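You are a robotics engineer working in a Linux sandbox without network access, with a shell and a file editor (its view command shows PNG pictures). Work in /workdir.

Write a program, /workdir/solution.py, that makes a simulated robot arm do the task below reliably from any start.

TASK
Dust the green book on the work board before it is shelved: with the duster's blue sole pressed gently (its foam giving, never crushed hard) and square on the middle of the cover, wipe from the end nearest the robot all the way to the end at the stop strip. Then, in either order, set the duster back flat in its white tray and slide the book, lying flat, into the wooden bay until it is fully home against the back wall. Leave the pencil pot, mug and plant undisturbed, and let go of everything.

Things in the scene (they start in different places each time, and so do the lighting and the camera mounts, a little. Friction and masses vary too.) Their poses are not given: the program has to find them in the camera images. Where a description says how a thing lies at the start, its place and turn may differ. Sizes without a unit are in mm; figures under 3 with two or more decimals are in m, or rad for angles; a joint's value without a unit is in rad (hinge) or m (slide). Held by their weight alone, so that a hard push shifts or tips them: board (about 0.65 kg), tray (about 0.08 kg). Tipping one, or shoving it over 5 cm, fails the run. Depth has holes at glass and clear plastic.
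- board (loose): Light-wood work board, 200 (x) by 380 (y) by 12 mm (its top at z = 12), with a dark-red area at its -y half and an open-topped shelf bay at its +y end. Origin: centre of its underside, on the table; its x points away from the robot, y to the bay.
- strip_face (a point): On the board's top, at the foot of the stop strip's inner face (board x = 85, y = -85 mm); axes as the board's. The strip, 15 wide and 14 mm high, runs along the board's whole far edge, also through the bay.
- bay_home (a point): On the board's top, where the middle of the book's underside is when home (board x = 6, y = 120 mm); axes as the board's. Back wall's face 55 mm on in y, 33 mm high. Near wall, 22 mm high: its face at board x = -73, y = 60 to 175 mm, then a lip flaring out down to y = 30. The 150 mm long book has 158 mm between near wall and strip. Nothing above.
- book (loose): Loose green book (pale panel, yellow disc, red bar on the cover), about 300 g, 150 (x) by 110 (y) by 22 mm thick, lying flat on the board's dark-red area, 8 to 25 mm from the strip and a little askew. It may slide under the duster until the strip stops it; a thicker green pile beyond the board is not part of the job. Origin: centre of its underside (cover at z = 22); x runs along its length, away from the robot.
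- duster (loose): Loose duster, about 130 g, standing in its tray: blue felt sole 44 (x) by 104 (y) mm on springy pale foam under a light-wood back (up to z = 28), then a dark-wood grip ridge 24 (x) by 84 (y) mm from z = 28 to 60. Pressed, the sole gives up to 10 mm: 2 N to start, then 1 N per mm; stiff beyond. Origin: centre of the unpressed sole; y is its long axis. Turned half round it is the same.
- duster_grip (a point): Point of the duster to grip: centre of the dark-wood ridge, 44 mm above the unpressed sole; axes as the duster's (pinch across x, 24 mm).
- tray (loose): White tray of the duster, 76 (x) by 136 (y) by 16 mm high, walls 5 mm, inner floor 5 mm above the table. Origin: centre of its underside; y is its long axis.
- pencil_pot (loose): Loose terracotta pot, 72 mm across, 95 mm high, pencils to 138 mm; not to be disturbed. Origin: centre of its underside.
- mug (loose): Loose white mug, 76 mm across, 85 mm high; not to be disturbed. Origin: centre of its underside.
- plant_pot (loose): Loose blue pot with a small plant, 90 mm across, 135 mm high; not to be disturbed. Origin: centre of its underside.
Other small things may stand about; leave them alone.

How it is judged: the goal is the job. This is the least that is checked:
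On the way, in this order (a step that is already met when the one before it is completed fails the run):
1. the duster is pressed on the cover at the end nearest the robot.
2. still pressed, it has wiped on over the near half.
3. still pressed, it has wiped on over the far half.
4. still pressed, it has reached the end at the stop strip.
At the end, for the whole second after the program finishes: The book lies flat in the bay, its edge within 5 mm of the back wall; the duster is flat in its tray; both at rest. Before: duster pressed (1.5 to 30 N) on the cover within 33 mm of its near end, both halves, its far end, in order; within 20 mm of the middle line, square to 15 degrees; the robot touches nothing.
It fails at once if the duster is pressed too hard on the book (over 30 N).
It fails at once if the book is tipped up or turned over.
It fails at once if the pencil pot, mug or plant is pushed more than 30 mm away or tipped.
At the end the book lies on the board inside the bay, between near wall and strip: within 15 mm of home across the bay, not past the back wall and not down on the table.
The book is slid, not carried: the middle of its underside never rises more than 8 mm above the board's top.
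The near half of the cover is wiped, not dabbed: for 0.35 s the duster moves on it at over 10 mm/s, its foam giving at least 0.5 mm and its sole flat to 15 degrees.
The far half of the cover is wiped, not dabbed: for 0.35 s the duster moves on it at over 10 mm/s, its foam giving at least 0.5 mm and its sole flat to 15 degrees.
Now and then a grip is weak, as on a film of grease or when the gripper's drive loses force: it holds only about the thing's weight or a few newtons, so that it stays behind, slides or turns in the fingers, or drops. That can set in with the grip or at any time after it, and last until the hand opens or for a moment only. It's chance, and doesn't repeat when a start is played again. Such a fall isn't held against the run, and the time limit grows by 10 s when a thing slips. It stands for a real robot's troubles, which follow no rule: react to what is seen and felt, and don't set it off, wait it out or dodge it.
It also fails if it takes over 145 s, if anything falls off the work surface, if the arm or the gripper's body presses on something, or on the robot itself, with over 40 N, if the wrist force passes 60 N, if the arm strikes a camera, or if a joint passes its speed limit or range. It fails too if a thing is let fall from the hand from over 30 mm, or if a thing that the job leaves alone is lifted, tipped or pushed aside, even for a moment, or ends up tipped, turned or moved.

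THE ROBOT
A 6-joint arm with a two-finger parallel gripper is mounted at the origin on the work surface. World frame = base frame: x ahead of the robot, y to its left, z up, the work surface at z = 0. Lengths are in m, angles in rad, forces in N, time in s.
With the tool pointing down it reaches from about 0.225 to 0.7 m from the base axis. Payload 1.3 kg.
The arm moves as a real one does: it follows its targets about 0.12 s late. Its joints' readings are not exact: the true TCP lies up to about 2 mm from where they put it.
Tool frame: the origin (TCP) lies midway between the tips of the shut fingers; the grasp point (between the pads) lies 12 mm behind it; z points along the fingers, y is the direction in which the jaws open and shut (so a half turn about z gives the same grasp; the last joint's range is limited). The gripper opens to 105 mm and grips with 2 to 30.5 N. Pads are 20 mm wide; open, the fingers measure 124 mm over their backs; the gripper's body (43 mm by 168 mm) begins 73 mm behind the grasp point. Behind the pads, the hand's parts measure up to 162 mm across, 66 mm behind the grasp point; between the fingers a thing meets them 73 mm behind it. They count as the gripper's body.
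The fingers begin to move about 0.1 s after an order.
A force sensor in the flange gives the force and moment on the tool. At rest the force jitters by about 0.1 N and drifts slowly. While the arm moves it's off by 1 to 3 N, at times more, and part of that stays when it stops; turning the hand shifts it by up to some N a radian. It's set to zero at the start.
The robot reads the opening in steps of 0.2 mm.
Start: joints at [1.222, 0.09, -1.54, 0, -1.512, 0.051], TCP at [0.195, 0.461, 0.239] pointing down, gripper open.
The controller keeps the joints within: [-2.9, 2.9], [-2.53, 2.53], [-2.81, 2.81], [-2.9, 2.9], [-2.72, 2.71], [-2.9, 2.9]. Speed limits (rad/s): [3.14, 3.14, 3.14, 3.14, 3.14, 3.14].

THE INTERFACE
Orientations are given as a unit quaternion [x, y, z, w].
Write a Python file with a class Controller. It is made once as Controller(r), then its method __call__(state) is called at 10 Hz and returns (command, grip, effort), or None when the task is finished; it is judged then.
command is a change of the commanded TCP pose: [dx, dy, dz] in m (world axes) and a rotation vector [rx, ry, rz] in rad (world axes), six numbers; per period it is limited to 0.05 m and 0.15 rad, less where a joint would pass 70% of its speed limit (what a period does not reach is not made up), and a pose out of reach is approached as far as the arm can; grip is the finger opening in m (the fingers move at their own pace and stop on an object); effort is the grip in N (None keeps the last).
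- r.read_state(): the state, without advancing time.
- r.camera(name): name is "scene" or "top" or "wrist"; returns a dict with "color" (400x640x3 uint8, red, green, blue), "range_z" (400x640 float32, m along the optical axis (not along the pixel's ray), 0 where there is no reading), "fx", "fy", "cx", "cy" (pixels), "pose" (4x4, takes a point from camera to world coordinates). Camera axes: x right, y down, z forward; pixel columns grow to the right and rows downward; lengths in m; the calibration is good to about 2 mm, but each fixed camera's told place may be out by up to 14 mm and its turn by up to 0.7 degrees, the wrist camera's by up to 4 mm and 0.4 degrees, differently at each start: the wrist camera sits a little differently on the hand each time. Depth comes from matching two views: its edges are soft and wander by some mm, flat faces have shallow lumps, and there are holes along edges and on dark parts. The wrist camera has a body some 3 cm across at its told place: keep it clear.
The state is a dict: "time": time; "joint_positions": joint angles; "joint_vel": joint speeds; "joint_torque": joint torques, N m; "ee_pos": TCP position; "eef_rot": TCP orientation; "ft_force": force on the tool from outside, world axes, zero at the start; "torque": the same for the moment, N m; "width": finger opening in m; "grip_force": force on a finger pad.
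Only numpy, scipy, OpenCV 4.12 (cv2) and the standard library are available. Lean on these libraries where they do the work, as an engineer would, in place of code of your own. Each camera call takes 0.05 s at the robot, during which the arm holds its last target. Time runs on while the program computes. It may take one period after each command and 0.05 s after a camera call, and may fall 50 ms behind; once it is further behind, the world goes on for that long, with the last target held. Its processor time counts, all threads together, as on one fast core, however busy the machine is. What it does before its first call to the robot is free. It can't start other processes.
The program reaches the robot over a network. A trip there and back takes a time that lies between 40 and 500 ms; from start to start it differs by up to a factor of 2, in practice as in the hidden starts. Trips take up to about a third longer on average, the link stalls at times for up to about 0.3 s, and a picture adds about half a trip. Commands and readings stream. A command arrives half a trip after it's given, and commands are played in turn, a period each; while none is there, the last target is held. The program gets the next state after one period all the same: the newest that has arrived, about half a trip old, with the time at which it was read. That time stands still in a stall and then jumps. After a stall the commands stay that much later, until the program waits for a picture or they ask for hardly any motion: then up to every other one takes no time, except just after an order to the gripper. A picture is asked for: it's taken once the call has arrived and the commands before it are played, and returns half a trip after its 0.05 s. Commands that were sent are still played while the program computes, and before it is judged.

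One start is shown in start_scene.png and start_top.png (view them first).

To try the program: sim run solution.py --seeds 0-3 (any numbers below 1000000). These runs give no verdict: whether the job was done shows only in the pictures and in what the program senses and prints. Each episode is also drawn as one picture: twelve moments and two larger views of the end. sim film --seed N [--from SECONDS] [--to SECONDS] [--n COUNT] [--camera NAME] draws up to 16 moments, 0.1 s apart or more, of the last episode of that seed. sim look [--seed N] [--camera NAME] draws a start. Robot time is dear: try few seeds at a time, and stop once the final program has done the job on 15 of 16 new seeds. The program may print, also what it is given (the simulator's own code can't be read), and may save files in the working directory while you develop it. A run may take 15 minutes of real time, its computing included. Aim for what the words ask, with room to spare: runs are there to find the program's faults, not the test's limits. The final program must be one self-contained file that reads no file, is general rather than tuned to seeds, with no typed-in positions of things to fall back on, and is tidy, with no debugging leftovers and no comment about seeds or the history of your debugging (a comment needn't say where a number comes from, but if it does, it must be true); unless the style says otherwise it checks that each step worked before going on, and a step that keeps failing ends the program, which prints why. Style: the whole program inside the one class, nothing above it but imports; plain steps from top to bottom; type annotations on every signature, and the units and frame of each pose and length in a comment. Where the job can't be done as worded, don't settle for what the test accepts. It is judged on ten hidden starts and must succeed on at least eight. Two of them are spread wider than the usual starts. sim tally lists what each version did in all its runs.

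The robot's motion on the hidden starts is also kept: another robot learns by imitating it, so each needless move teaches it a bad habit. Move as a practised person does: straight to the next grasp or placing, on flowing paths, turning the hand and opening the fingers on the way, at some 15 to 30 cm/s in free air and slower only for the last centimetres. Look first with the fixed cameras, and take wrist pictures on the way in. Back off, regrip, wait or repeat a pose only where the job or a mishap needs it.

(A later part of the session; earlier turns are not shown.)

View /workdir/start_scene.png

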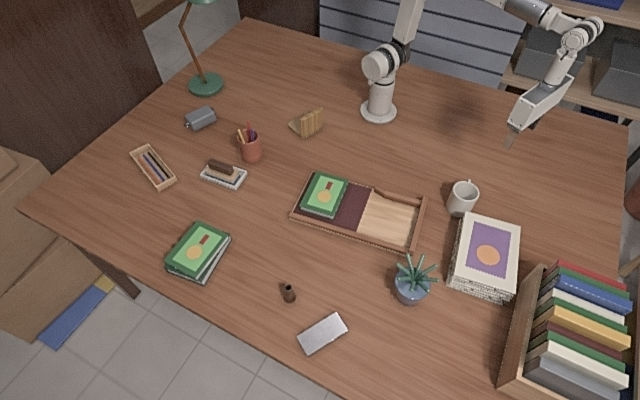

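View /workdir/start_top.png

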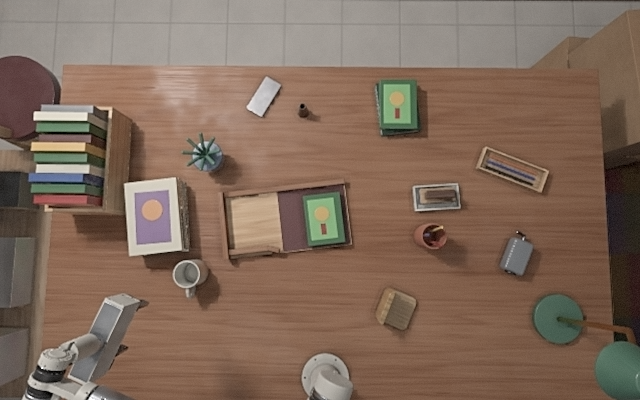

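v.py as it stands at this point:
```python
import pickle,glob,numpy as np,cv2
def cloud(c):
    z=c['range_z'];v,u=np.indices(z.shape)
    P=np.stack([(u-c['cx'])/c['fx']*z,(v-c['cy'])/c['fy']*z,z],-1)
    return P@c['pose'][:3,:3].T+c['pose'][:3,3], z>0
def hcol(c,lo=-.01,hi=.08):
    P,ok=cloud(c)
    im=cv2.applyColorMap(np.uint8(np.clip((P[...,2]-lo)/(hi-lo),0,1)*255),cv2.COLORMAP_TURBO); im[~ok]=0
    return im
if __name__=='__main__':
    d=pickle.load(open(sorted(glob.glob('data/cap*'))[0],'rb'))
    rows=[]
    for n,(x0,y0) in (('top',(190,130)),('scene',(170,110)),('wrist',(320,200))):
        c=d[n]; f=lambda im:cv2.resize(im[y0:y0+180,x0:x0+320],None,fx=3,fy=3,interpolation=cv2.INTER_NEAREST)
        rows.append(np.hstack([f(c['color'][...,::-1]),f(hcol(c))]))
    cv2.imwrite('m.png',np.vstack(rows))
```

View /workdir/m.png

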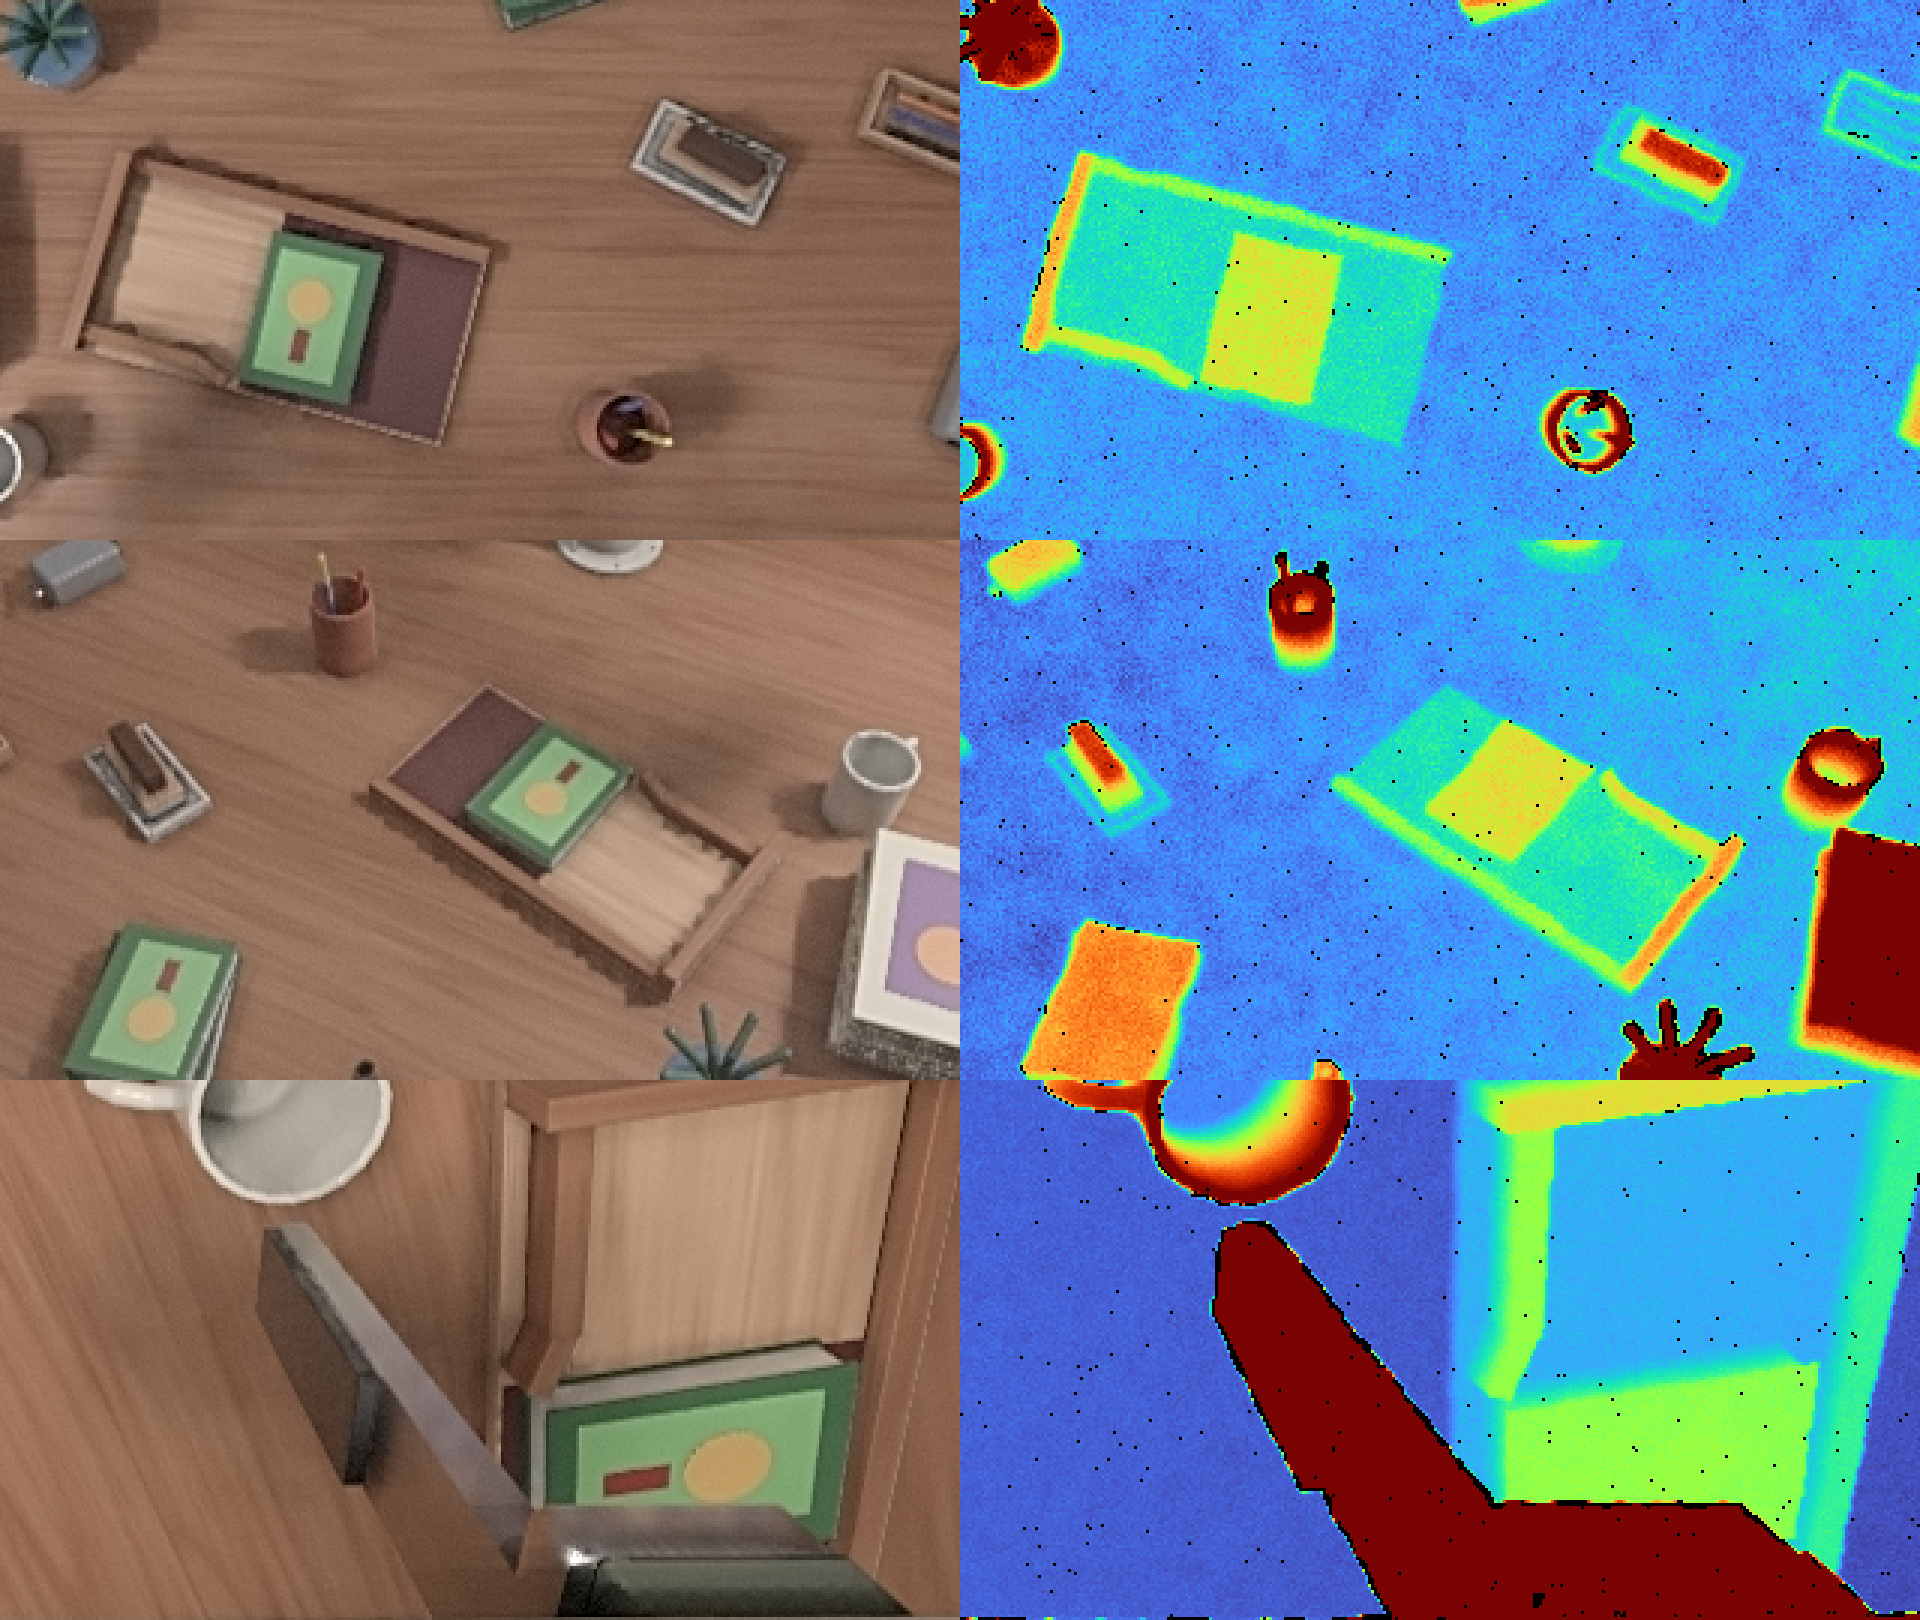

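```bash
cd /workdir; cat > g.py <<'E'
from v import *
from scipy.spatial.transform import Rotation as R
ims=[]
for fn in sorted(glob.glob('data/cap*')):
    d=pickle.load(open(fn,'rb')); c=d['wrist']; st=d['st']
    P,ok=cloud(c); T=R.from_quat(st['eef_rot']).inv().apply(P[ok]-st['ee_pos'])*1000
    col=c['color'][ok][:,::-1]
    m=(T[:,2]<15)&(T[:,2]>-90)&(abs(T[:,0])<40)&(abs(T[:,1])<90)
    T=T[m];col=col[m]
    im=np.full((550,1300,3),255,np.uint8)
    for g in range(-90,91,10):
        im[:,450+g*5]=200 if g else 0
    for g in range(-30,31,10): im[:,1100+g*5]=200 if g else 0
    for g in range(-90,11,10): im[450+g*5]=200 if g else 0
    im[np.int32(450+T[:,2]*5),np.int32(450+T[:,1]*5)]=col
    im[np.int32(450+T[:,2]*5),np.int32(1100+T[:,0]*5).clip(0,1299)]=np.where(T[:,1:2]>0,[255,0,0],[0,0,255])
    ims.append(im)
    for n in ('top','scene','wrist'):
        P,ok=cloud(d[n]);Q=P[ok];Q=Q[(abs(Q[:,2])<.02)&(Q[:,0]>.1)&(Q[:,0]<.8)&(abs(Q[:,1])<.6)]
        A=np.c_[Q[:,:2]-[.45,0],np.ones(len(Q))];k=np.ones(len(Q),bool)
        for t in (.008,.005,.004,.003):
            p=np.linalg.lstsq(A[k],Q[k,2],rcond=None)[0];r=Q[:,2]-A@p;k=abs(r)<t
        print(n,p,r[k].std())
cv2.imwrite('m.png',np.vstack(ims))
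E
python3 g.py
```

View /workdir/m.png

```text
top [-0.00494042  0.00037575  0.00729804] 0.0015714294923583278
scene [-0.00617925  0.00868479  0.00754206] 0.0015259948573350442
wrist [-0.00348662  0.00280019 -0.00172172] 0.0008027922354358742
top [-0.00187663  0.00965824 -0.00733342] 0.00157597572689128
scene [ 0.00238528  0.004913   -0.00935696] 0.001530529072192329
wrist [1.22064687e-04 9.97076870e-04 3.98296750e-05] 0.0008011106306645959
```

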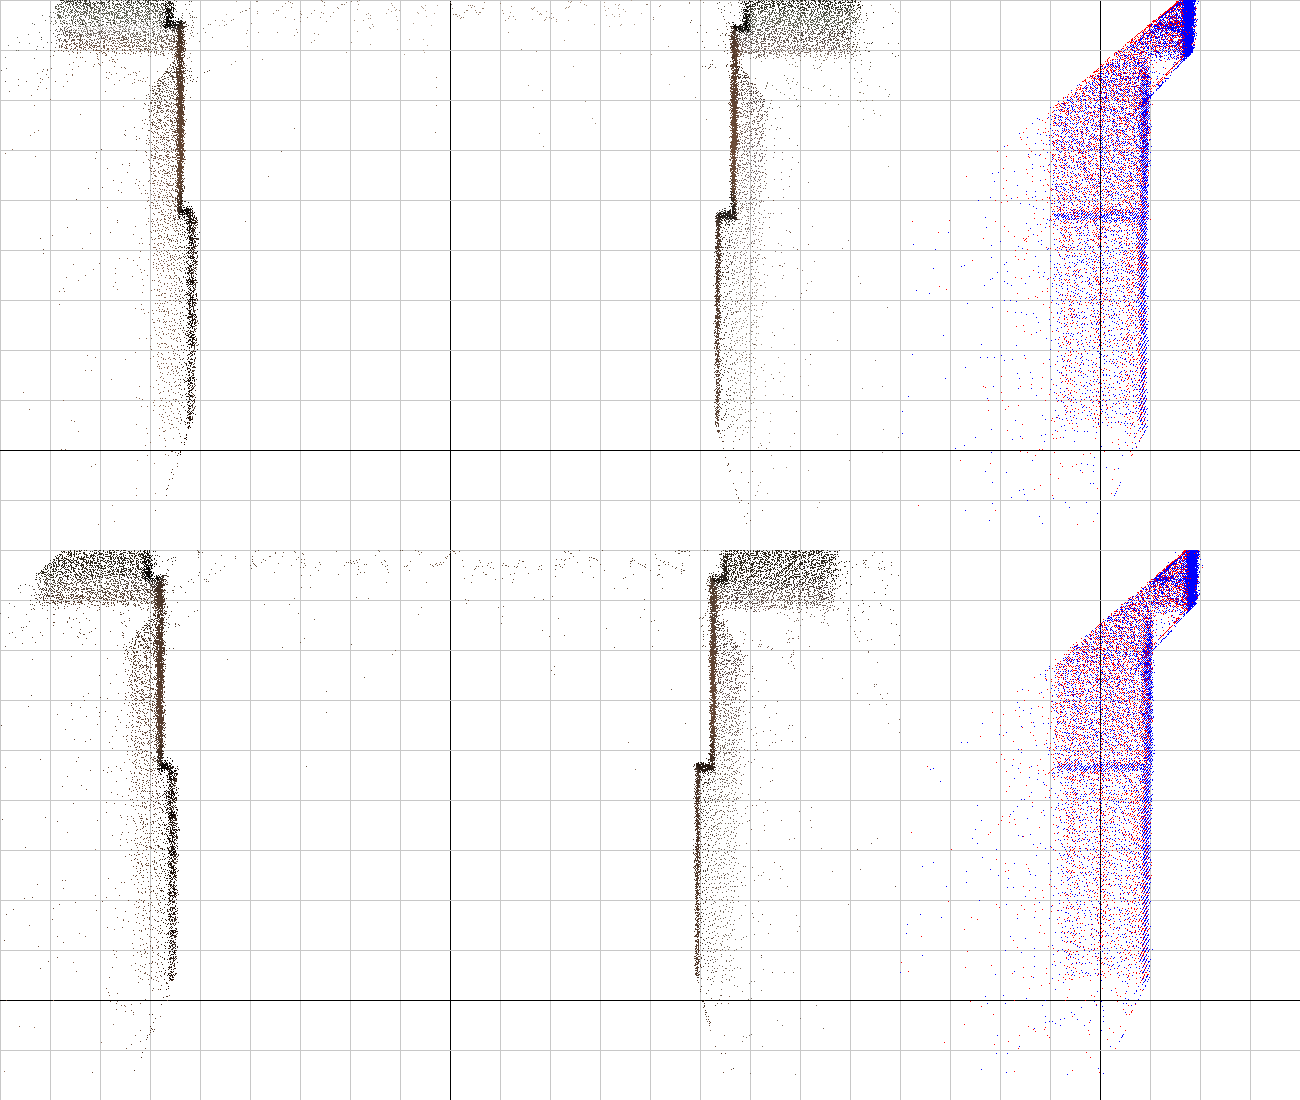

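```bash
cd /workdir; cat > g2.py <<'E'
from v import *
from scipy.optimize import least_squares
def level(c):
    P,ok=cloud(c);Q=P[ok];Q=Q[(abs(Q[:,2])<.02)&(Q[:,0]>.1)&(Q[:,0]<.8)&(abs(Q[:,1])<.6)]
    A=np.c_[Q[:,:2],np.ones(len(Q))];k=np.ones(len(Q),bool)
    for t in (.008,.005,.004,.003):
        p=np.linalg.lstsq(A[k],Q[k,2],rcond=None)[0];r=Q[:,2]-A@p;k=abs(r)<t
    P[...,2]-=P[...,:2]@p[:2]+p[2]
    return P[ok],c['color'][ok][:,::-1]
B=np.array([[-100,100,-190,190,-50,12],[85,100,-190,190,-50,26],[-100,100,175,190,-50,45],[-85,-73,60,175,-50,34],[-999,999,-999,999,-99,0]])/1e3
def sdf(Q):
    q=np.maximum(B[:,0::2]-Q[:,None],Q[:,None]-B[:,1::2])
    return (np.linalg.norm(np.maximum(q,0),axis=2)+np.minimum(q.max(2),0)).min(1)
def loc(P,p):
    c,s=np.cos(p[2]),np.sin(p[2]);return (P-[p[0],p[1],0])@np.array([[c,-s,0],[s,c,0],[0,0,1]])
ims=[]
d=pickle.load(open(sorted(glob.glob('data/cap*'))[0],'rb'))
for n in ('top','wrist'):
    P,col=level(d[n]); p=np.array([.45,.125,-.23])
    for it in range(3):
        L=loc(P,p);m=(abs(L[:,0])<.12)&(abs(L[:,1])<.21)&(L[:,2]<.06)
        p=least_squares(lambda p:sdf(loc(P[m],p)),p,loss='cauchy',f_scale=.003,x_scale=[1,1,5]).x
    print(p)
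    L=L[m]*1e3
    for k in (0,1):
        im=np.zeros((1280,760,3),np.uint8)
        cc=cv2.applyColorMap(np.uint8(np.clip(L[:,2]/50,0,1)*255)[:,None],cv2.COLORMAP_TURBO)[:,0] if k else col[m]
        for i in np.argsort(L[:,2]): cv2.circle(im,(int(380+3*L[i,0]),int(640-3*L[i,1])),4 if n=='top' else 2,cc[i].tolist(),-1)
        for x in (-100,-90,-73,85,100): im[:,380+3*x]=255
        for y in (-190,30,60,175,190): im[640-3*y]=255
        if k or n=='wrist':ims.append(im)
cv2.imwrite('m.png',np.hstack(ims))
E
python3 g2.py
```

View /workdir/m.png

```text
[ 0.45282922  0.12946405 -0.25094569]
[ 0.45006285  0.12778158 -0.23610503]
```

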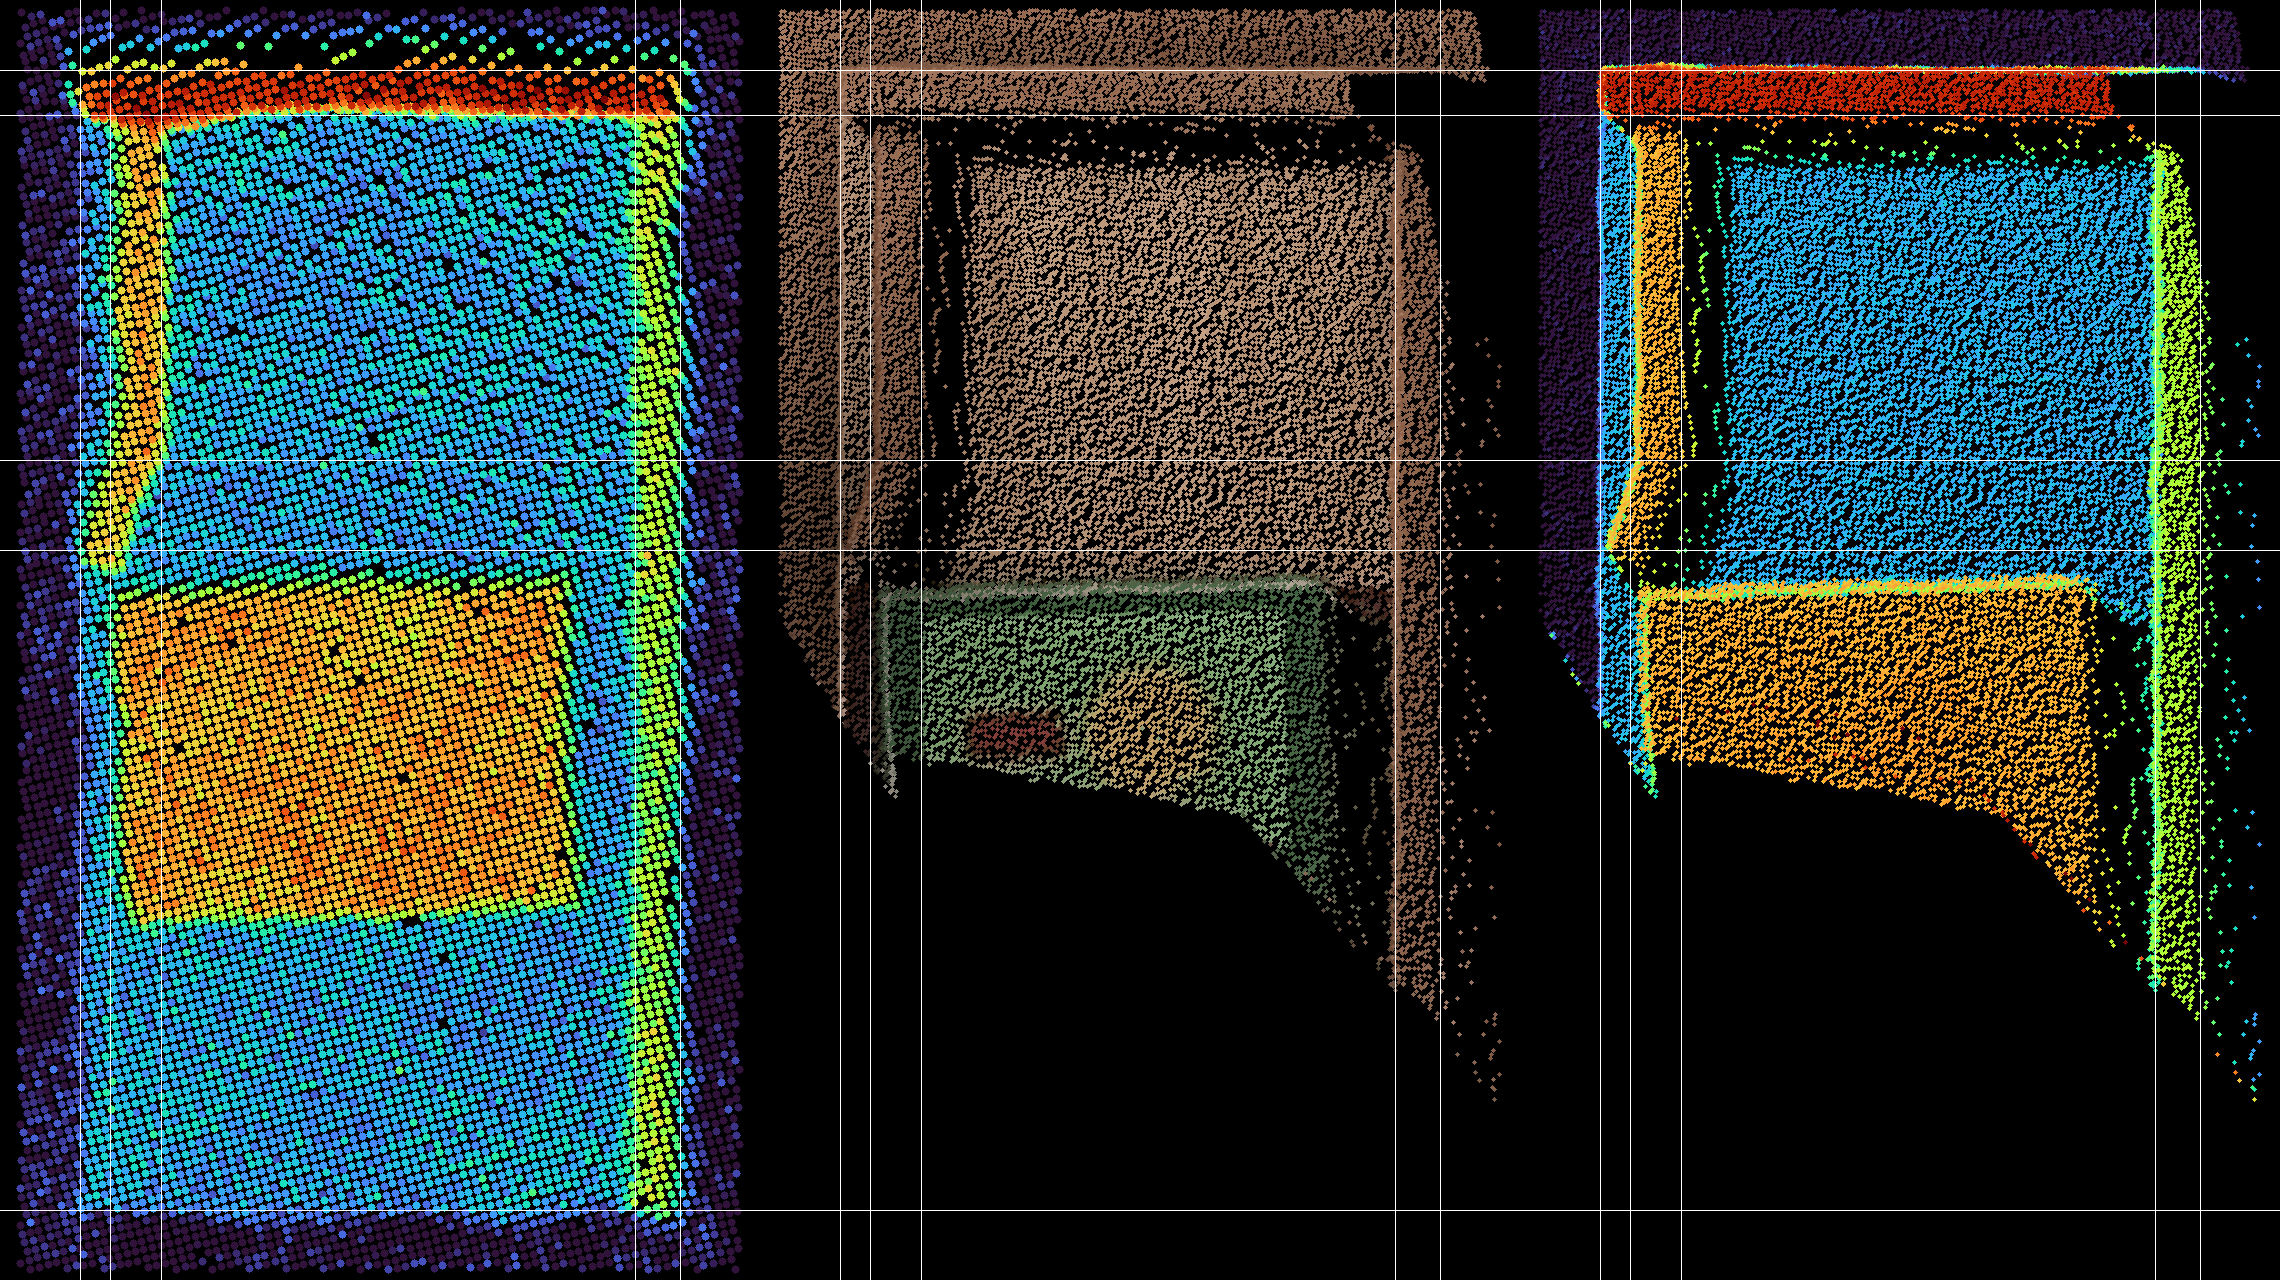

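```bash
cd /workdir; cat > solution.py <<'E'
from collections.abc import Callable, Generator
from typing import Any

import cv2
import numpy as np
from scipy import ndimage
from scipy.optimize import least_squares
from scipy.spatial.transform import Rotation


class Controller:
    """Dusts the book, sets the duster back in its tray and slides the book into the bay.

    Units are m, rad, N and s. A pose is a 4x4 matrix from a thing's own frame to the world
    (robot base) frame unless its comment names another. Points are Nx3 arrays in the world frame.
    Steps are generators that yield one robot command per period.
    """

    Command = tuple[np.ndarray, float, float]  # TCP pose change (m, rad, world), opening (m), grip (N)
    Step = Generator[Command, None, Any]
    Leg = tuple[np.ndarray, float]  # TCP pose to reach (world) and the speed on the way there (m/s)

    # Shapes: boxes [x0, x1, y0, y1, z0, z1] in the thing's own frame, m. Things that only ever lie
    # flat reach down into their support, so that bare support inside their outline is a misfit.
    BOARD = np.array([[-100, 100, -190, 190, -40, 12], [85, 100, -190, 190, -40, 26],
                      [-100, 100, 175, 190, -40, 45], [-88, -73, 60, 180, -40, 34],
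                      [-91, -76, 45, 60, -40, 34], [-96, -81, 29, 45, -40, 34]]) / 1000
    BOOK = np.array([[-75, 75, -55, 55, -40, 22]]) / 1000
    TRAY = np.array([[-38, 38, -68, 68, -40, 5], [-38, -33, -68, 68, -40, 16], [33, 38, -68, 68, -40, 16],
                     [-38, 38, -68, -63, -40, 16], [-38, 38, 63, 68, -40, 16]]) / 1000
    DUSTER = np.array([[-22, 22, -52, 52, 0, 28], [-12, 12, -42, 42, 0, 60]]) / 1000

    BOARD_TOP = 0.012  # m above the table
    COVER = 0.022  # m above the book's underside
    TRAY_FLOOR = 0.005  # m above the table
    HALF_LENGTH, HALF_WIDTH = 0.075, 0.055  # of the book, m
    STRIP_X = 0.085  # the stop strip's face, board frame, m
    HOME_X, HOME_Y = 0.006, 0.120  # the shelved book's middle, board frame, m
    LIP_X, LIP_Y = -0.080, 0.026  # the book's leading near corner must pass inside this, board frame, m
    RIDGE = 0.024  # the grip ridge's thickness, m
    GRIP_Z = 0.030  # the TCP above the sole, duster frame, m
    FINGER_SIDE = 0.010  # the fingers' side faces, tool frame x, m

    PERIOD = 0.1  # s
    FAST, NEAR, SLOW, WIPE = 0.27, 0.12, 0.04, 0.07  # m/s
    TURN = 1.0  # rad/s
    GRIP = 18.0  # N
    PRESS = 0.004  # the foam's give while wiping, m
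    TRIES = 4

    # Obstacle map: world x and y of its corner, m; size of a cell, m; cells along x and y.
    MAP_CORNER, CELL, MAP_SHAPE = np.array([0.10, -0.70]), 0.004, (190, 350)

    def __init__(self, r: Any) -> None:
        self.robot = r
        self.state = r.read_state()
        self.target = self.tool()  # the commanded TCP pose
        self.opening = self.state["width"]  # the commanded finger opening, m
        self.board = self.book = self.tray = self.duster = np.eye(4)  # poses as last seen
        self.held = np.eye(4)  # the duster's pose in the tool frame while it is gripped
        self.heights = np.zeros(self.MAP_SHAPE)  # top of what stands about, m above the table
        self.steps = self.job()

    def __call__(self, state: dict[str, Any]) -> Command | None:
        self.state = state
        try:
            return next(self.steps, None)
        except RuntimeError as reason:
            print(f"Stopped: {reason}")
            return None

    # ---------------------------------------------------------------- the job

    def job(self) -> Step:
        self.survey()
        yield from self.take_duster()
        yield from self.wipe()
        yield from self.return_duster()
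        yield from self.shelve()

    def survey(self) -> None:
        """Finds everything with the top camera and maps what stands about."""
        points, colours = self.look("top")
        hue, saturation, _ = cv2.cvtColor(colours[None], cv2.COLOR_RGB2HSV)[0].T
        at_cover = np.abs(points[:, 2] - self.BOARD_TOP - self.COVER) < 0.007
        covers = self.clusters(points[(hue > 35) & (hue < 95) & (saturation > 30) & at_cover])
        if not covers:
            raise RuntimeError("no green book in view")
        x, y, yaw = self.outline(max(covers, key=len))
        self.book = self.pose(x, y, self.BOARD_TOP, yaw)
        guesses = [self.book @ self.pose(0.006, y, -self.BOARD_TOP) for y in (0.03, 0.06, 0.09, 0.12)]
        self.board, _ = self.fit(points, self.BOARD, guesses, 0.05, [(self.BOOK, self.book)])
        self.see_book(points)

        fits = []
        for ridge in self.clusters(points[np.abs(points[:, 2] - 0.062) < 0.012]):
            if 0.05 < np.linalg.norm(np.ptp(ridge[:, :2], axis=0)) < 0.13:
                x, y, yaw = self.outline(ridge)
                guess = self.pose(x, y, self.TRAY_FLOOR, yaw + np.pi / 2)
                fits.append(self.fit(points[points[:, 2] > 0.022], self.DUSTER, [guess], 0.02, []))
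        self.duster, match = max(fits, key=lambda fit: fit[1], default=(self.duster, 0.0))
        if match < 0.6:
            raise RuntimeError("no duster in view")
        self.tray = self.duster @ self.pose(z=-self.TRAY_FLOOR)
        self.see_tray(points)

        others = points[self.distance(points, self.DUSTER, self.duster) > 0.012]
        self.heights = self.height_map(others[others[:, 2] < 0.16])
        self.heights[self.heights > 0.08] = 0.145  # thin pencils and leaves hardly show in depth

    def take_duster(self) -> Step:
        grip = self.grip_pose(self.duster)
        self.opening = 0.055
        yield from self.move(self.route([], self.raised(grip, 0.085), 0.0))
        points, _ = self.look("wrist")
        self.duster, match = self.fit(points, self.DUSTER, [self.duster], 0.015, [(self.TRAY, self.tray)])
        self.see_tray(points)
        grip = self.grip_pose(self.duster)
        yield from self.move([(self.raised(grip, 0.04), self.NEAR), (self.raised(grip, 0.012), self.NEAR),
                              (grip, self.SLOW)])
        self.opening = 0.0
        yield from self.wait(lambda: self.state["grip_force"] > 0.5 * self.GRIP, 2.5)
        self.held = np.linalg.inv(grip) @ self.duster

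    def wipe(self) -> Step:
        start = self.hand_for(self.book @ self.pose(-self.HALF_LENGTH + 0.018, 0, self.COVER))
        lift = [(self.raised(self.target, 0.045), self.NEAR)]
        yield from self.move(self.route(lift, self.raised(start, 0.025), self.GRIP_Z))
        points, _ = self.look("wrist")
        self.see_book(self.see_held(points))
        free = self.state["ft_force"]
        sole = self.book @ self.pose(-self.HALF_LENGTH + 0.018, 0, self.COVER - self.PRESS)
        start = self.hand_for(sole)
        yield from self.move([(self.raised(start, 0.012), self.NEAR), (start, self.SLOW)])
        yield from self.wait(lambda: False, 1.0)
        x, y, z = (np.linalg.inv(self.board) @ sole)[:3, 3]
        y = (np.linalg.inv(self.board) @ self.book)[1, 3]
        end = self.hand_for(self.board @ self.pose(self.STRIP_X - 0.018, y, z))
        yield from self.move([(end, self.WIPE)])

    def return_duster(self) -> Step:
        place = self.hand_for(self.tray @ self.pose(z=self.TRAY_FLOOR))
        lift = [(self.raised(self.target, 0.025), self.NEAR)]
        yield from self.move(self.route(lift, self.raised(place, 0.045), self.GRIP_Z))
        points, _ = self.look("wrist")
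        self.see_tray(self.see_held(points))
        place = self.hand_for(self.tray @ self.pose(z=self.TRAY_FLOOR - 0.0005))
        yield from self.move([(self.raised(place, 0.018), self.NEAR), (place, self.SLOW)])
        self.duster = place @ self.held
        self.opening = 0.07
        yield from self.wait(lambda: self.state["width"] > self.RIDGE + 0.006, 2.5)

    def shelve(self) -> Step:
        behind = self.pose(0, -self.HALF_WIDTH - self.FINGER_SIDE, 0.006) @ self.down(np.pi / 2)
        lift = [(self.raised(self.target, 0.05), self.NEAR)]
        yield from self.move(self.route(lift, self.book @ self.pose(0, -0.012, 0.075) @ behind, 0.0))
        self.see_book(self.look("wrist")[0])
        x, y, _ = (np.linalg.inv(self.board) @ self.book)[:3, 3]
        lane = np.clip(x, self.HOME_X, self.HOME_X + 0.003)
        start = self.book @ self.pose(0, -0.012) @ behind
        yield from self.move([
            (self.raised(start, 0.03), self.NEAR), (start, 0.08), (self.book @ behind, self.SLOW),
            (self.board @ self.pose(lane, y + max(0.03, 2 * abs(lane - x)), self.BOARD_TOP) @ behind, 0.08),
            (self.board @ self.pose(lane, self.HOME_Y - 0.015, self.BOARD_TOP) @ behind, self.NEAR),
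            (self.board @ self.pose(lane, self.HOME_Y + 0.0015, self.BOARD_TOP) @ behind, self.SLOW)])
        self.book = self.board @ self.pose(lane, self.HOME_Y, self.BOARD_TOP)
        back = self.book @ self.pose(0, -0.008, 0.004) @ behind
        yield from self.move([(back, self.SLOW), (self.raised(back, 0.12), self.FAST)])
        self.see_book(self.look("wrist")[0])

    # ---------------------------------------------------------------- moving

    def move(self, legs: list[Leg], trouble: Callable[[], bool] | None = None) -> Step:
        """Flows through the legs with rounded corners. Returns False if trouble cut the move short."""
        knots = np.array([self.coordinates(pose) for pose in [self.target] + [leg[0] for leg in legs]])
        change = np.diff(knots, axis=0)
        spans = np.maximum(np.linalg.norm(change[:, :3], axis=1) / [leg[1] for leg in legs],
                           np.linalg.norm(change[:, 3:], axis=1) / self.TURN)
        times = np.r_[0, np.cumsum(spans + 1e-6)]
        ticks = np.linspace(0, times[-1], int(np.ceil(times[-1] / self.PERIOD)) + 1)
        path = np.column_stack([np.interp(ticks, times, column) for column in knots.T])
        path = ndimage.convolve1d(np.pad(path, ((1, 2), (0, 0)), "edge"), np.array([1, 2, 2, 1]) / 6,
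                                  axis=0, mode="nearest")
        for x, y, z, yaw, pitch, roll in path:
            if trouble and trouble():
                return False
            yield self.command(self.pose(x, y, z, yaw, pitch, roll) @ self.down(0))
        return True

    def wait(self, done: Callable[[], bool], limit: float) -> Step:
        """Holds still until done, for at most limit seconds. Returns whether it was done."""
        for _ in range(round(limit / self.PERIOD)):
            if done():
                break
            yield self.command(self.target)
        return done()

    def command(self, pose: np.ndarray) -> Command:
        """The command that takes the commanded TCP pose to pose (world)."""
        turn = Rotation.from_matrix(pose[:3, :3] @ self.target[:3, :3].T).as_rotvec()
        change = np.r_[pose[:3, 3] - self.target[:3, 3], turn]
        self.target = pose
        return change, self.opening, self.GRIP

    def route(self, lead: list[Leg], goal: np.ndarray, load: float) -> list[Leg]:
        """The lead legs, then straight on to the goal (TCP pose, world), arching over what is in the way.

        load is how far a carried thing hangs below the TCP, m.
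        """
        first, last = self.coordinates(lead[-1][0] if lead else self.target), self.coordinates(goal)
        line = np.linspace(first, last, 40)
        cells = np.argwhere(self.heights > 0.02)
        tops = self.heights[tuple(cells.T)]
        apart = np.linalg.norm(line[:, None, :2] - (self.MAP_CORNER + (cells + 0.5) * self.CELL), axis=2)
        needed = np.maximum(np.where(apart < 0.07, tops + load + 0.012, 0),
                            np.where(apart < 0.11, tops - 0.06, 0)).max(axis=1, initial=0)
        low = np.flatnonzero(needed > line[:, 2])
        arch = line[[max(low[0] - 2, 0), min(low[-1] + 2, len(line) - 1)]] if len(low) else line[:0]
        arch[:, 2] = np.maximum(arch[:, 2], needed[low].max(initial=0))
        return lead + [(self.pose(*knot) @ self.down(0), self.FAST) for knot in [*arch, last]]

    def coordinates(self, tool: np.ndarray) -> np.ndarray:
        """A TCP pose as world x, y, z (m) and yaw, pitch, roll (rad) from pointing down.

        The yaw is kept within half a turn of the arm's bearing, which is the last joint's range.
        """
        yaw, pitch, roll = Rotation.from_matrix((tool @ self.down(0))[:3, :3]).as_euler("ZYX")
        bearing = np.arctan2(tool[1, 3], tool[0, 3])
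        return np.r_[tool[:3, 3], bearing + (yaw - bearing + np.pi) % (2 * np.pi) - np.pi, pitch, roll]

    def grip_pose(self, duster: np.ndarray) -> np.ndarray:
        """The TCP pose that pinches the ridge, the camera on the left if the last joint allows."""
        grips = [duster @ self.pose(z=self.GRIP_Z) @ self.down(yaw) for yaw in (np.pi / 2, -np.pi / 2)]
        bearing = np.arctan2(duster[1, 3], duster[0, 3])
        return max((grip for grip in grips if abs(self.coordinates(grip)[3] - bearing) < 2.8),
                   key=lambda grip: grip[1, 0])

    def hand_for(self, duster: np.ndarray) -> np.ndarray:
        """The TCP pose that puts the held duster at this pose, or at the same turned half round."""
        hands = [duster @ self.pose(yaw=yaw) @ np.linalg.inv(self.held) for yaw in (0, np.pi)]
        return max(hands, key=lambda hand: hand[:3, 0] @ self.target[:3, 0])

    def tool(self) -> np.ndarray:
        """The TCP pose as the robot last read it."""
        pose = self.pose(*self.state["ee_pos"])
        pose[:3, :3] = Rotation.from_quat(self.state["eef_rot"]).as_matrix()
        return pose

    # ---------------------------------------------------------------- seeing

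    def look(self, camera: str) -> tuple[np.ndarray, np.ndarray]:
        """Points and their colours from one picture, levelled on the table and without the hand."""
        picture = self.robot.camera(camera)
        self.state = self.robot.read_state()
        depth = picture["range_z"]
        step = ndimage.maximum_filter(depth, 3) - ndimage.minimum_filter(np.where(depth > 0, depth, 9), 3)
        rows, columns = np.nonzero((depth > 0) & (step < 10 * depth / picture["fx"]))
        rays = np.column_stack([(columns - picture["cx"]) / picture["fx"],
                                (rows - picture["cy"]) / picture["fy"], np.ones(len(rows))])
        eye = picture["pose"][:3, 3]
        offsets = (rays * depth[rows, columns, None]) @ picture["pose"][:3, :3].T

        sample = offsets[::23]
        sample = sample[(np.abs(sample[:, 2] + eye[2]) < 0.03) & (np.abs(sample[:, :2]).max(axis=1) < 0.7)]
        basis = np.column_stack([sample[:, :2], np.ones(len(sample))])
        plane = np.array([0, 0, np.percentile(sample[:, 2], 25)])
        for band in (0.006, 0.005, 0.004, 0.003, 0.003):
            table = np.abs(sample[:, 2] - basis @ plane) < band
            plane = np.linalg.lstsq(basis[table], sample[table, 2], rcond=None)[0]
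        level = Rotation.from_rotvec([-plane[1], plane[0], 0]).as_matrix()
        points = offsets @ level.T + [eye[0], eye[1], -plane[2]]

        tool, half = self.tool(), self.state["width"] / 2
        if camera == "wrist":
            points -= tool[:3, :2] @ self.finger_offset(self.local(points, tool), half)
        x, y, z = self.local(points, tool).T
        fingers = (np.abs(x) < 0.015) & (np.abs(np.abs(y) - half - 0.005) < 0.008) & (z < 0.006)
        keep = ~fingers & (z > -0.042)
        return points[keep], picture["color"][rows[keep], columns[keep]]

    def finger_offset(self, points: np.ndarray, half: float) -> np.ndarray:
        """How far the fingers appear from their true place (tool frame x and y, m).

        points are in the tool frame; half is half the opening, m.
        """
        band = points[(np.abs(points[:, 2] + 0.037) < 0.005) & (np.abs(points[:, 0] - 0.008) < 0.012)]
        faces = []
        for middle in (-half - 0.005, half + 0.005):
            finger = band[np.abs(band[:, 1] - middle) < 0.012]
            if len(finger) < 20:
                return np.zeros(2)
            y = np.median(finger[finger[:, 0] > np.percentile(finger[:, 0], 90) - 0.002, 1])
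            faces.append([np.median(finger[np.abs(finger[:, 1] - y) < 0.002, 0]), y])
        return np.mean(faces, axis=0) - [self.FINGER_SIDE, 0]

    def see_book(self, points: np.ndarray) -> None:
        """Updates the poses of the board and the book."""
        self.board, _ = self.fit(points, self.BOARD, [self.board], 0.015, [(self.BOOK, self.book)])
        self.book, match = self.fit(points, self.BOOK, [self.book], 0.035, [(self.BOARD, self.board)])
        self.board, _ = self.fit(points, self.BOARD, [self.board], 0.015, [(self.BOOK, self.book)])

    def see_tray(self, points: np.ndarray) -> None:
        """Updates the pose of the tray."""
        self.tray, _ = self.fit(points, self.TRAY, [self.tray], 0.015, [(self.DUSTER, self.duster)])

    def see_held(self, points: np.ndarray) -> np.ndarray:
        """Updates how the duster sits in the fingers. Returns the points that are not on it."""
        guess = self.tool() @ self.held
        self.duster, match = self.fit(points[points[:, 2] > guess[2, 3] - 0.012], self.DUSTER, [guess], 0.03,
                                      [], (1, 2, 5))
        self.held = np.linalg.inv(self.tool()) @ self.duster
        return points[self.distance(points, self.DUSTER, self.duster) > 0.006]

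    def fit(self, points: np.ndarray, shape: np.ndarray, guesses: list[np.ndarray], margin: float,
            beside: list[tuple[np.ndarray, np.ndarray]], free: tuple[int, ...] = (0, 1, 3)
            ) -> tuple[np.ndarray, float]:
        """The pose of shape that best explains the points within margin (m) of the guessed poses.

        beside lists the shapes and poses of known things nearby; free says which of the thing's own
        x, y, z, yaw, pitch and roll may change. Also returns the share of the points, those on the
        table and the known things aside, that lie on the fitted shape.
        """
        low, high = shape[:, 0::2].min(axis=0) - margin, shape[:, 1::2].max(axis=0) + margin
        close = np.zeros(len(points), bool)
        for guess in guesses:
            inside = self.local(points, guess)
            close |= np.all((inside > low) & (inside < high), axis=1)
        points = points[close][::1 + close.sum() // (1 + 4000 // len(guesses))]
        if len(points) < 50:
            return guesses[0], 0.0
        known = np.min([points[:, 2]] + [self.distance(points, *thing) for thing in beside], axis=0)

        def moved(change: np.ndarray, guess: np.ndarray) -> np.ndarray:
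            return guess @ self.pose(*(change @ np.diag([1, 1, 1, 15, 15, 15])[list(free)]))

        def misfit(change: np.ndarray, guess: np.ndarray, scale: float) -> np.ndarray:
            gaps = np.minimum(self.distance(points, shape, moved(change, guess)), known)
            return np.r_[np.sign(gaps) * scale * np.sqrt(np.log1p((gaps / scale) ** 2)), 0.3 * change]

        def solve(guess: np.ndarray, scale: float) -> tuple[float, np.ndarray]:
            result = least_squares(misfit, np.zeros(len(free)), args=(guess, scale), x_scale=0.005,
                                   ftol=1e-4, gtol=None, max_nfev=15)
            return result.cost, moved(result.x, guess)

        _, rough = min((solve(guess, 0.008) for guess in guesses), key=lambda solved: solved[0])
        _, pose = solve(rough, 0.002)
        own = np.abs(self.distance(points[known > 0.005], shape, pose))
        return pose, float(np.sum(own < 0.004) / max(len(own), 30))

    def distance(self, points: np.ndarray, shape: np.ndarray, pose: np.ndarray) -> np.ndarray:
        """Each point's distance from the surface of shape at pose, m, negative inside."""
        inside = self.local(points, pose).T
        beyond = np.maximum(shape[:, 0::2, None] - inside, inside - shape[:, 1::2, None])
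        return (np.linalg.norm(np.maximum(beyond, 0), axis=1) + np.minimum(beyond.max(axis=1), 0)).min(axis=0)

    def cells(self, points: np.ndarray) -> tuple[np.ndarray, np.ndarray]:
        """Each point's map cell as two rows of indices; points off the map go to its border."""
        cells = ((points[:, :2] - self.MAP_CORNER) / self.CELL).astype(int)
        return tuple(np.clip(cells, 0, np.array(self.MAP_SHAPE) - 1).T)

    def height_map(self, points: np.ndarray) -> np.ndarray:
        """The highest point in each map cell, m above the table."""
        heights = np.zeros(self.MAP_SHAPE)
        np.maximum.at(heights, self.cells(points), points[:, 2])
        return np.pad(heights[1:-1, 1:-1], 1)

    def clusters(self, points: np.ndarray) -> list[np.ndarray]:
        """The points in groups that hang together seen from above, without the tiny groups."""
        labels, count = ndimage.label(ndimage.binary_dilation(self.height_map(points) > 0))
        owner = labels[self.cells(points)]
        return [points[owner == label] for label in range(1, count + 1) if np.sum(owner == label) > 40]

    @staticmethod
    def outline(points: np.ndarray) -> tuple[float, float, float]:
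        """World x and y (m) of the points' bounding rectangle and its long side's yaw (rad, within ±pi/2)."""
        (x, y), (length, width), degrees = cv2.minAreaRect((points[:, :2] * 1000).astype(np.float32))
        return x / 1000, y / 1000, np.radians((degrees + (90 if length > width else 180)) % 180 - 90)

    # ---------------------------------------------------------------- poses

    @staticmethod
    def pose(x: float = 0, y: float = 0, z: float = 0, yaw: float = 0, pitch: float = 0, roll: float = 0
             ) -> np.ndarray:
        """A pose from a shift (m) and turns about z, the new y and the new x (rad)."""
        pose = np.eye(4)
        pose[:3, :3] = Rotation.from_euler("ZYX", [yaw, pitch, roll]).as_matrix()
        pose[:3, 3] = x, y, z
        return pose

    def down(self, yaw: float) -> np.ndarray:
        """The tool pointing down, its x (the camera's side) at yaw (rad), in an upright frame."""
        return self.pose(yaw=yaw, roll=np.pi)

    def raised(self, pose: np.ndarray, height: float) -> np.ndarray:
        """The pose shifted up by height (m) along world z."""
        return self.pose(z=height) @ pose

    @staticmethod
    def local(points: np.ndarray, pose: np.ndarray) -> np.ndarray:
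        """World points in the frame of pose, m."""
        return (points - pose[:3, 3]) @ pose[:3, :3]
E
cat > wrap.txt <<'E'


import pickle as _p, time as _t
_Base = Controller
class _R:
    def __init__(s, r, log): s.r=r; s.log=log
    def read_state(s): return s.r.read_state()
    def camera(s, n):
        c=s.r.camera(n); st=s.r.read_state()
        s.log['pics'].append((n,c,st,s.c.target.copy(),{k:getattr(s.c,k).copy() for k in('board','book','tray','duster','held')})); print('t=%.2f pic %s'%(st['time'],n)); return c
class Controller(_Base):
    def __init__(s, r):
        s.log={'pics':[],'tr':[]}; w=_R(r,s.log); w.c=s
        super().__init__(w)
    def __call__(s, st):
        out=super().__call__(st)
        f=s.steps; names=[]
        while f is not None and hasattr(f,'gi_code'): names.append(f.gi_code.co_name); f=f.gi_yieldfrom
        s.log['tr'].append((st,s.target.copy(),s.opening,'/'.join(names[1:])))
        if out is None:
            s.log['pics'].append(('end',None,st,s.target,{k:getattr(s,k).copy() for k in('board','book','tray','duster','held')}))
            fn='/workdir/data/run_%d.pkl'%(_t.time()*1000); _p.dump(s.log,open(fn,'wb')); print(fn)
        return out
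    def show(s,T):
        return '%s %s'%(np.round(T[:3,3]*1e3,1),np.round(Rotation.from_matrix(T[:3,:3]).as_euler('ZYX',degrees=True),1))
    def see_book(s,*a):
        b=s.board; o=super().see_book(*a); print('   board moved',s.show(np.linalg.inv(b)@s.board),' book in board',s.show(np.linalg.inv(s.board)@s.book),o); return o
    def see_tray(s,*a):
        b=s.tray; o=super().see_tray(*a); print('   tray moved',s.show(np.linalg.inv(b)@s.tray),' duster in tray',s.show(np.linalg.inv(s.tray)@s.duster)); return o
    def see_held(s,*a):
        b=s.held; o=super().see_held(*a); print('   held change',s.show(np.linalg.inv(b)@s.held)); return o
E
cat > off.py <<'E'
import pickle,glob,time,numpy as np,sys
exec(open('solution.py').read()+open('wrap.txt').read())
class F:
    def __init__(s,d): s.d=d
    def read_state(s): return s.d['st']
    def camera(s,n): return s.d[n]
for fn in sorted(glob.glob('data/cap*')):
    d=pickle.load(open(fn,'rb')); c=Controller(F(d))
    of=c.fit
    def fit(*a,**k):
        t=time.process_time();o=of(*a,**k);print('     fit',len(a[1]),c.show(o[0]),round(o[1],2),round(time.process_time()-t,3));return o
    c.fit=fit
    t=time.process_time(); c.survey(); print(time.process_time()-t)
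    fo=c.finger_offset
    c.finger_offset=lambda *a:(print(fo(*a)),fo(*a))[1]
    t=time.process_time();c.look('wrist');print(time.process_time()-t)
E
OMP_NUM_THREADS=1 OPENBLAS_NUM_THREADS=1 python3 off.py
```

```text
t=0.00 pic top
     fit 6 [457.6 128.1   0. ] [-15.   0.   0.] 0.77 0.604
     fit 6 [458.6 128.7   0. ] [-14.5   0.    0. ] 0.9 0.228
     fit 1 [437.6  96.6  12. ] [-13.1   0.    0. ] 0.88 0.071
     fit 6 [458.2 128.5   0. ] [-14.5   0.    0. ] 0.9 0.219
   board moved [0.5 0.6 0. ] [0.5 0.  0. ]  book in board [-12.  -36.1  12. ] [1.4 0.  0. ] None
     fit 2 [284.1 412.4   5. ] [112.   0.   0.] 0.46 0.037
     fit 2 [306.5 370.2   5. ] [107.9   0.    0. ] 0.37 0.055
     fit 2 [ 596.1 -306.1    5. ] [153.2   0.    0. ] 0.96 0.037
     fit 2 [691.  330.9   5. ] [56.8  0.   0. ] 0.35 0.036
     fit 5 [ 596.4 -302.8    0. ] [154.3   0.    0. ] 0.94 0.149
   tray moved [ 1.3 -3.1  0. ] [1.1 0.  0. ]  duster in tray [-1.2  3.1  5. ] [-1.1  0.   0. ]
3.0790474789999998
t=0.00 pic wrist
[-0.00156245  0.00142907]
0.21055638899999973
t=0.00 pic top
     fit 6 [575. 182.   0.] [10.6  0.   0. ] 0.78 0.59
     fit 6 [575.  183.1   0. ] [10.3  0.   0. ] 0.91 0.234
     fit 1 [580.  101.8  12. ] [8.9 0.  0. ] 0.87 0.085
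     fit 6 [574.9 182.7   0. ] [10.4  0.   0. ] 0.9 0.183
   board moved [0.  0.8 0. ] [-0.2  0.   0. ]  book in board [ -9.5 -80.5  12. ] [-1.4  0.   0. ] None
     fit 2 [254.9 357.8   5. ] [113.9   0.    0. ] 0.48 0.023
     fit 2 [ 384.4 -310.1    5. ] [-3.4  0.   0. ] 0.94 0.046
     fit 2 [777.4 403.7   5. ] [45.5  0.   0. ] 0.3 0.025
     fit 5 [ 387.  -305.9    0. ] [-4.4  0.   0. ] 0.92 0.197
   tray moved [2.3 4.3 0. ] [-1.  0.  0.]  duster in tray [-2.3 -4.4  5. ] [1. 0. 0.]
1.9544130409999996
t=0.00 pic wrist
[-0.00089225 -0.0027761 ]
0.13350041200000007
```

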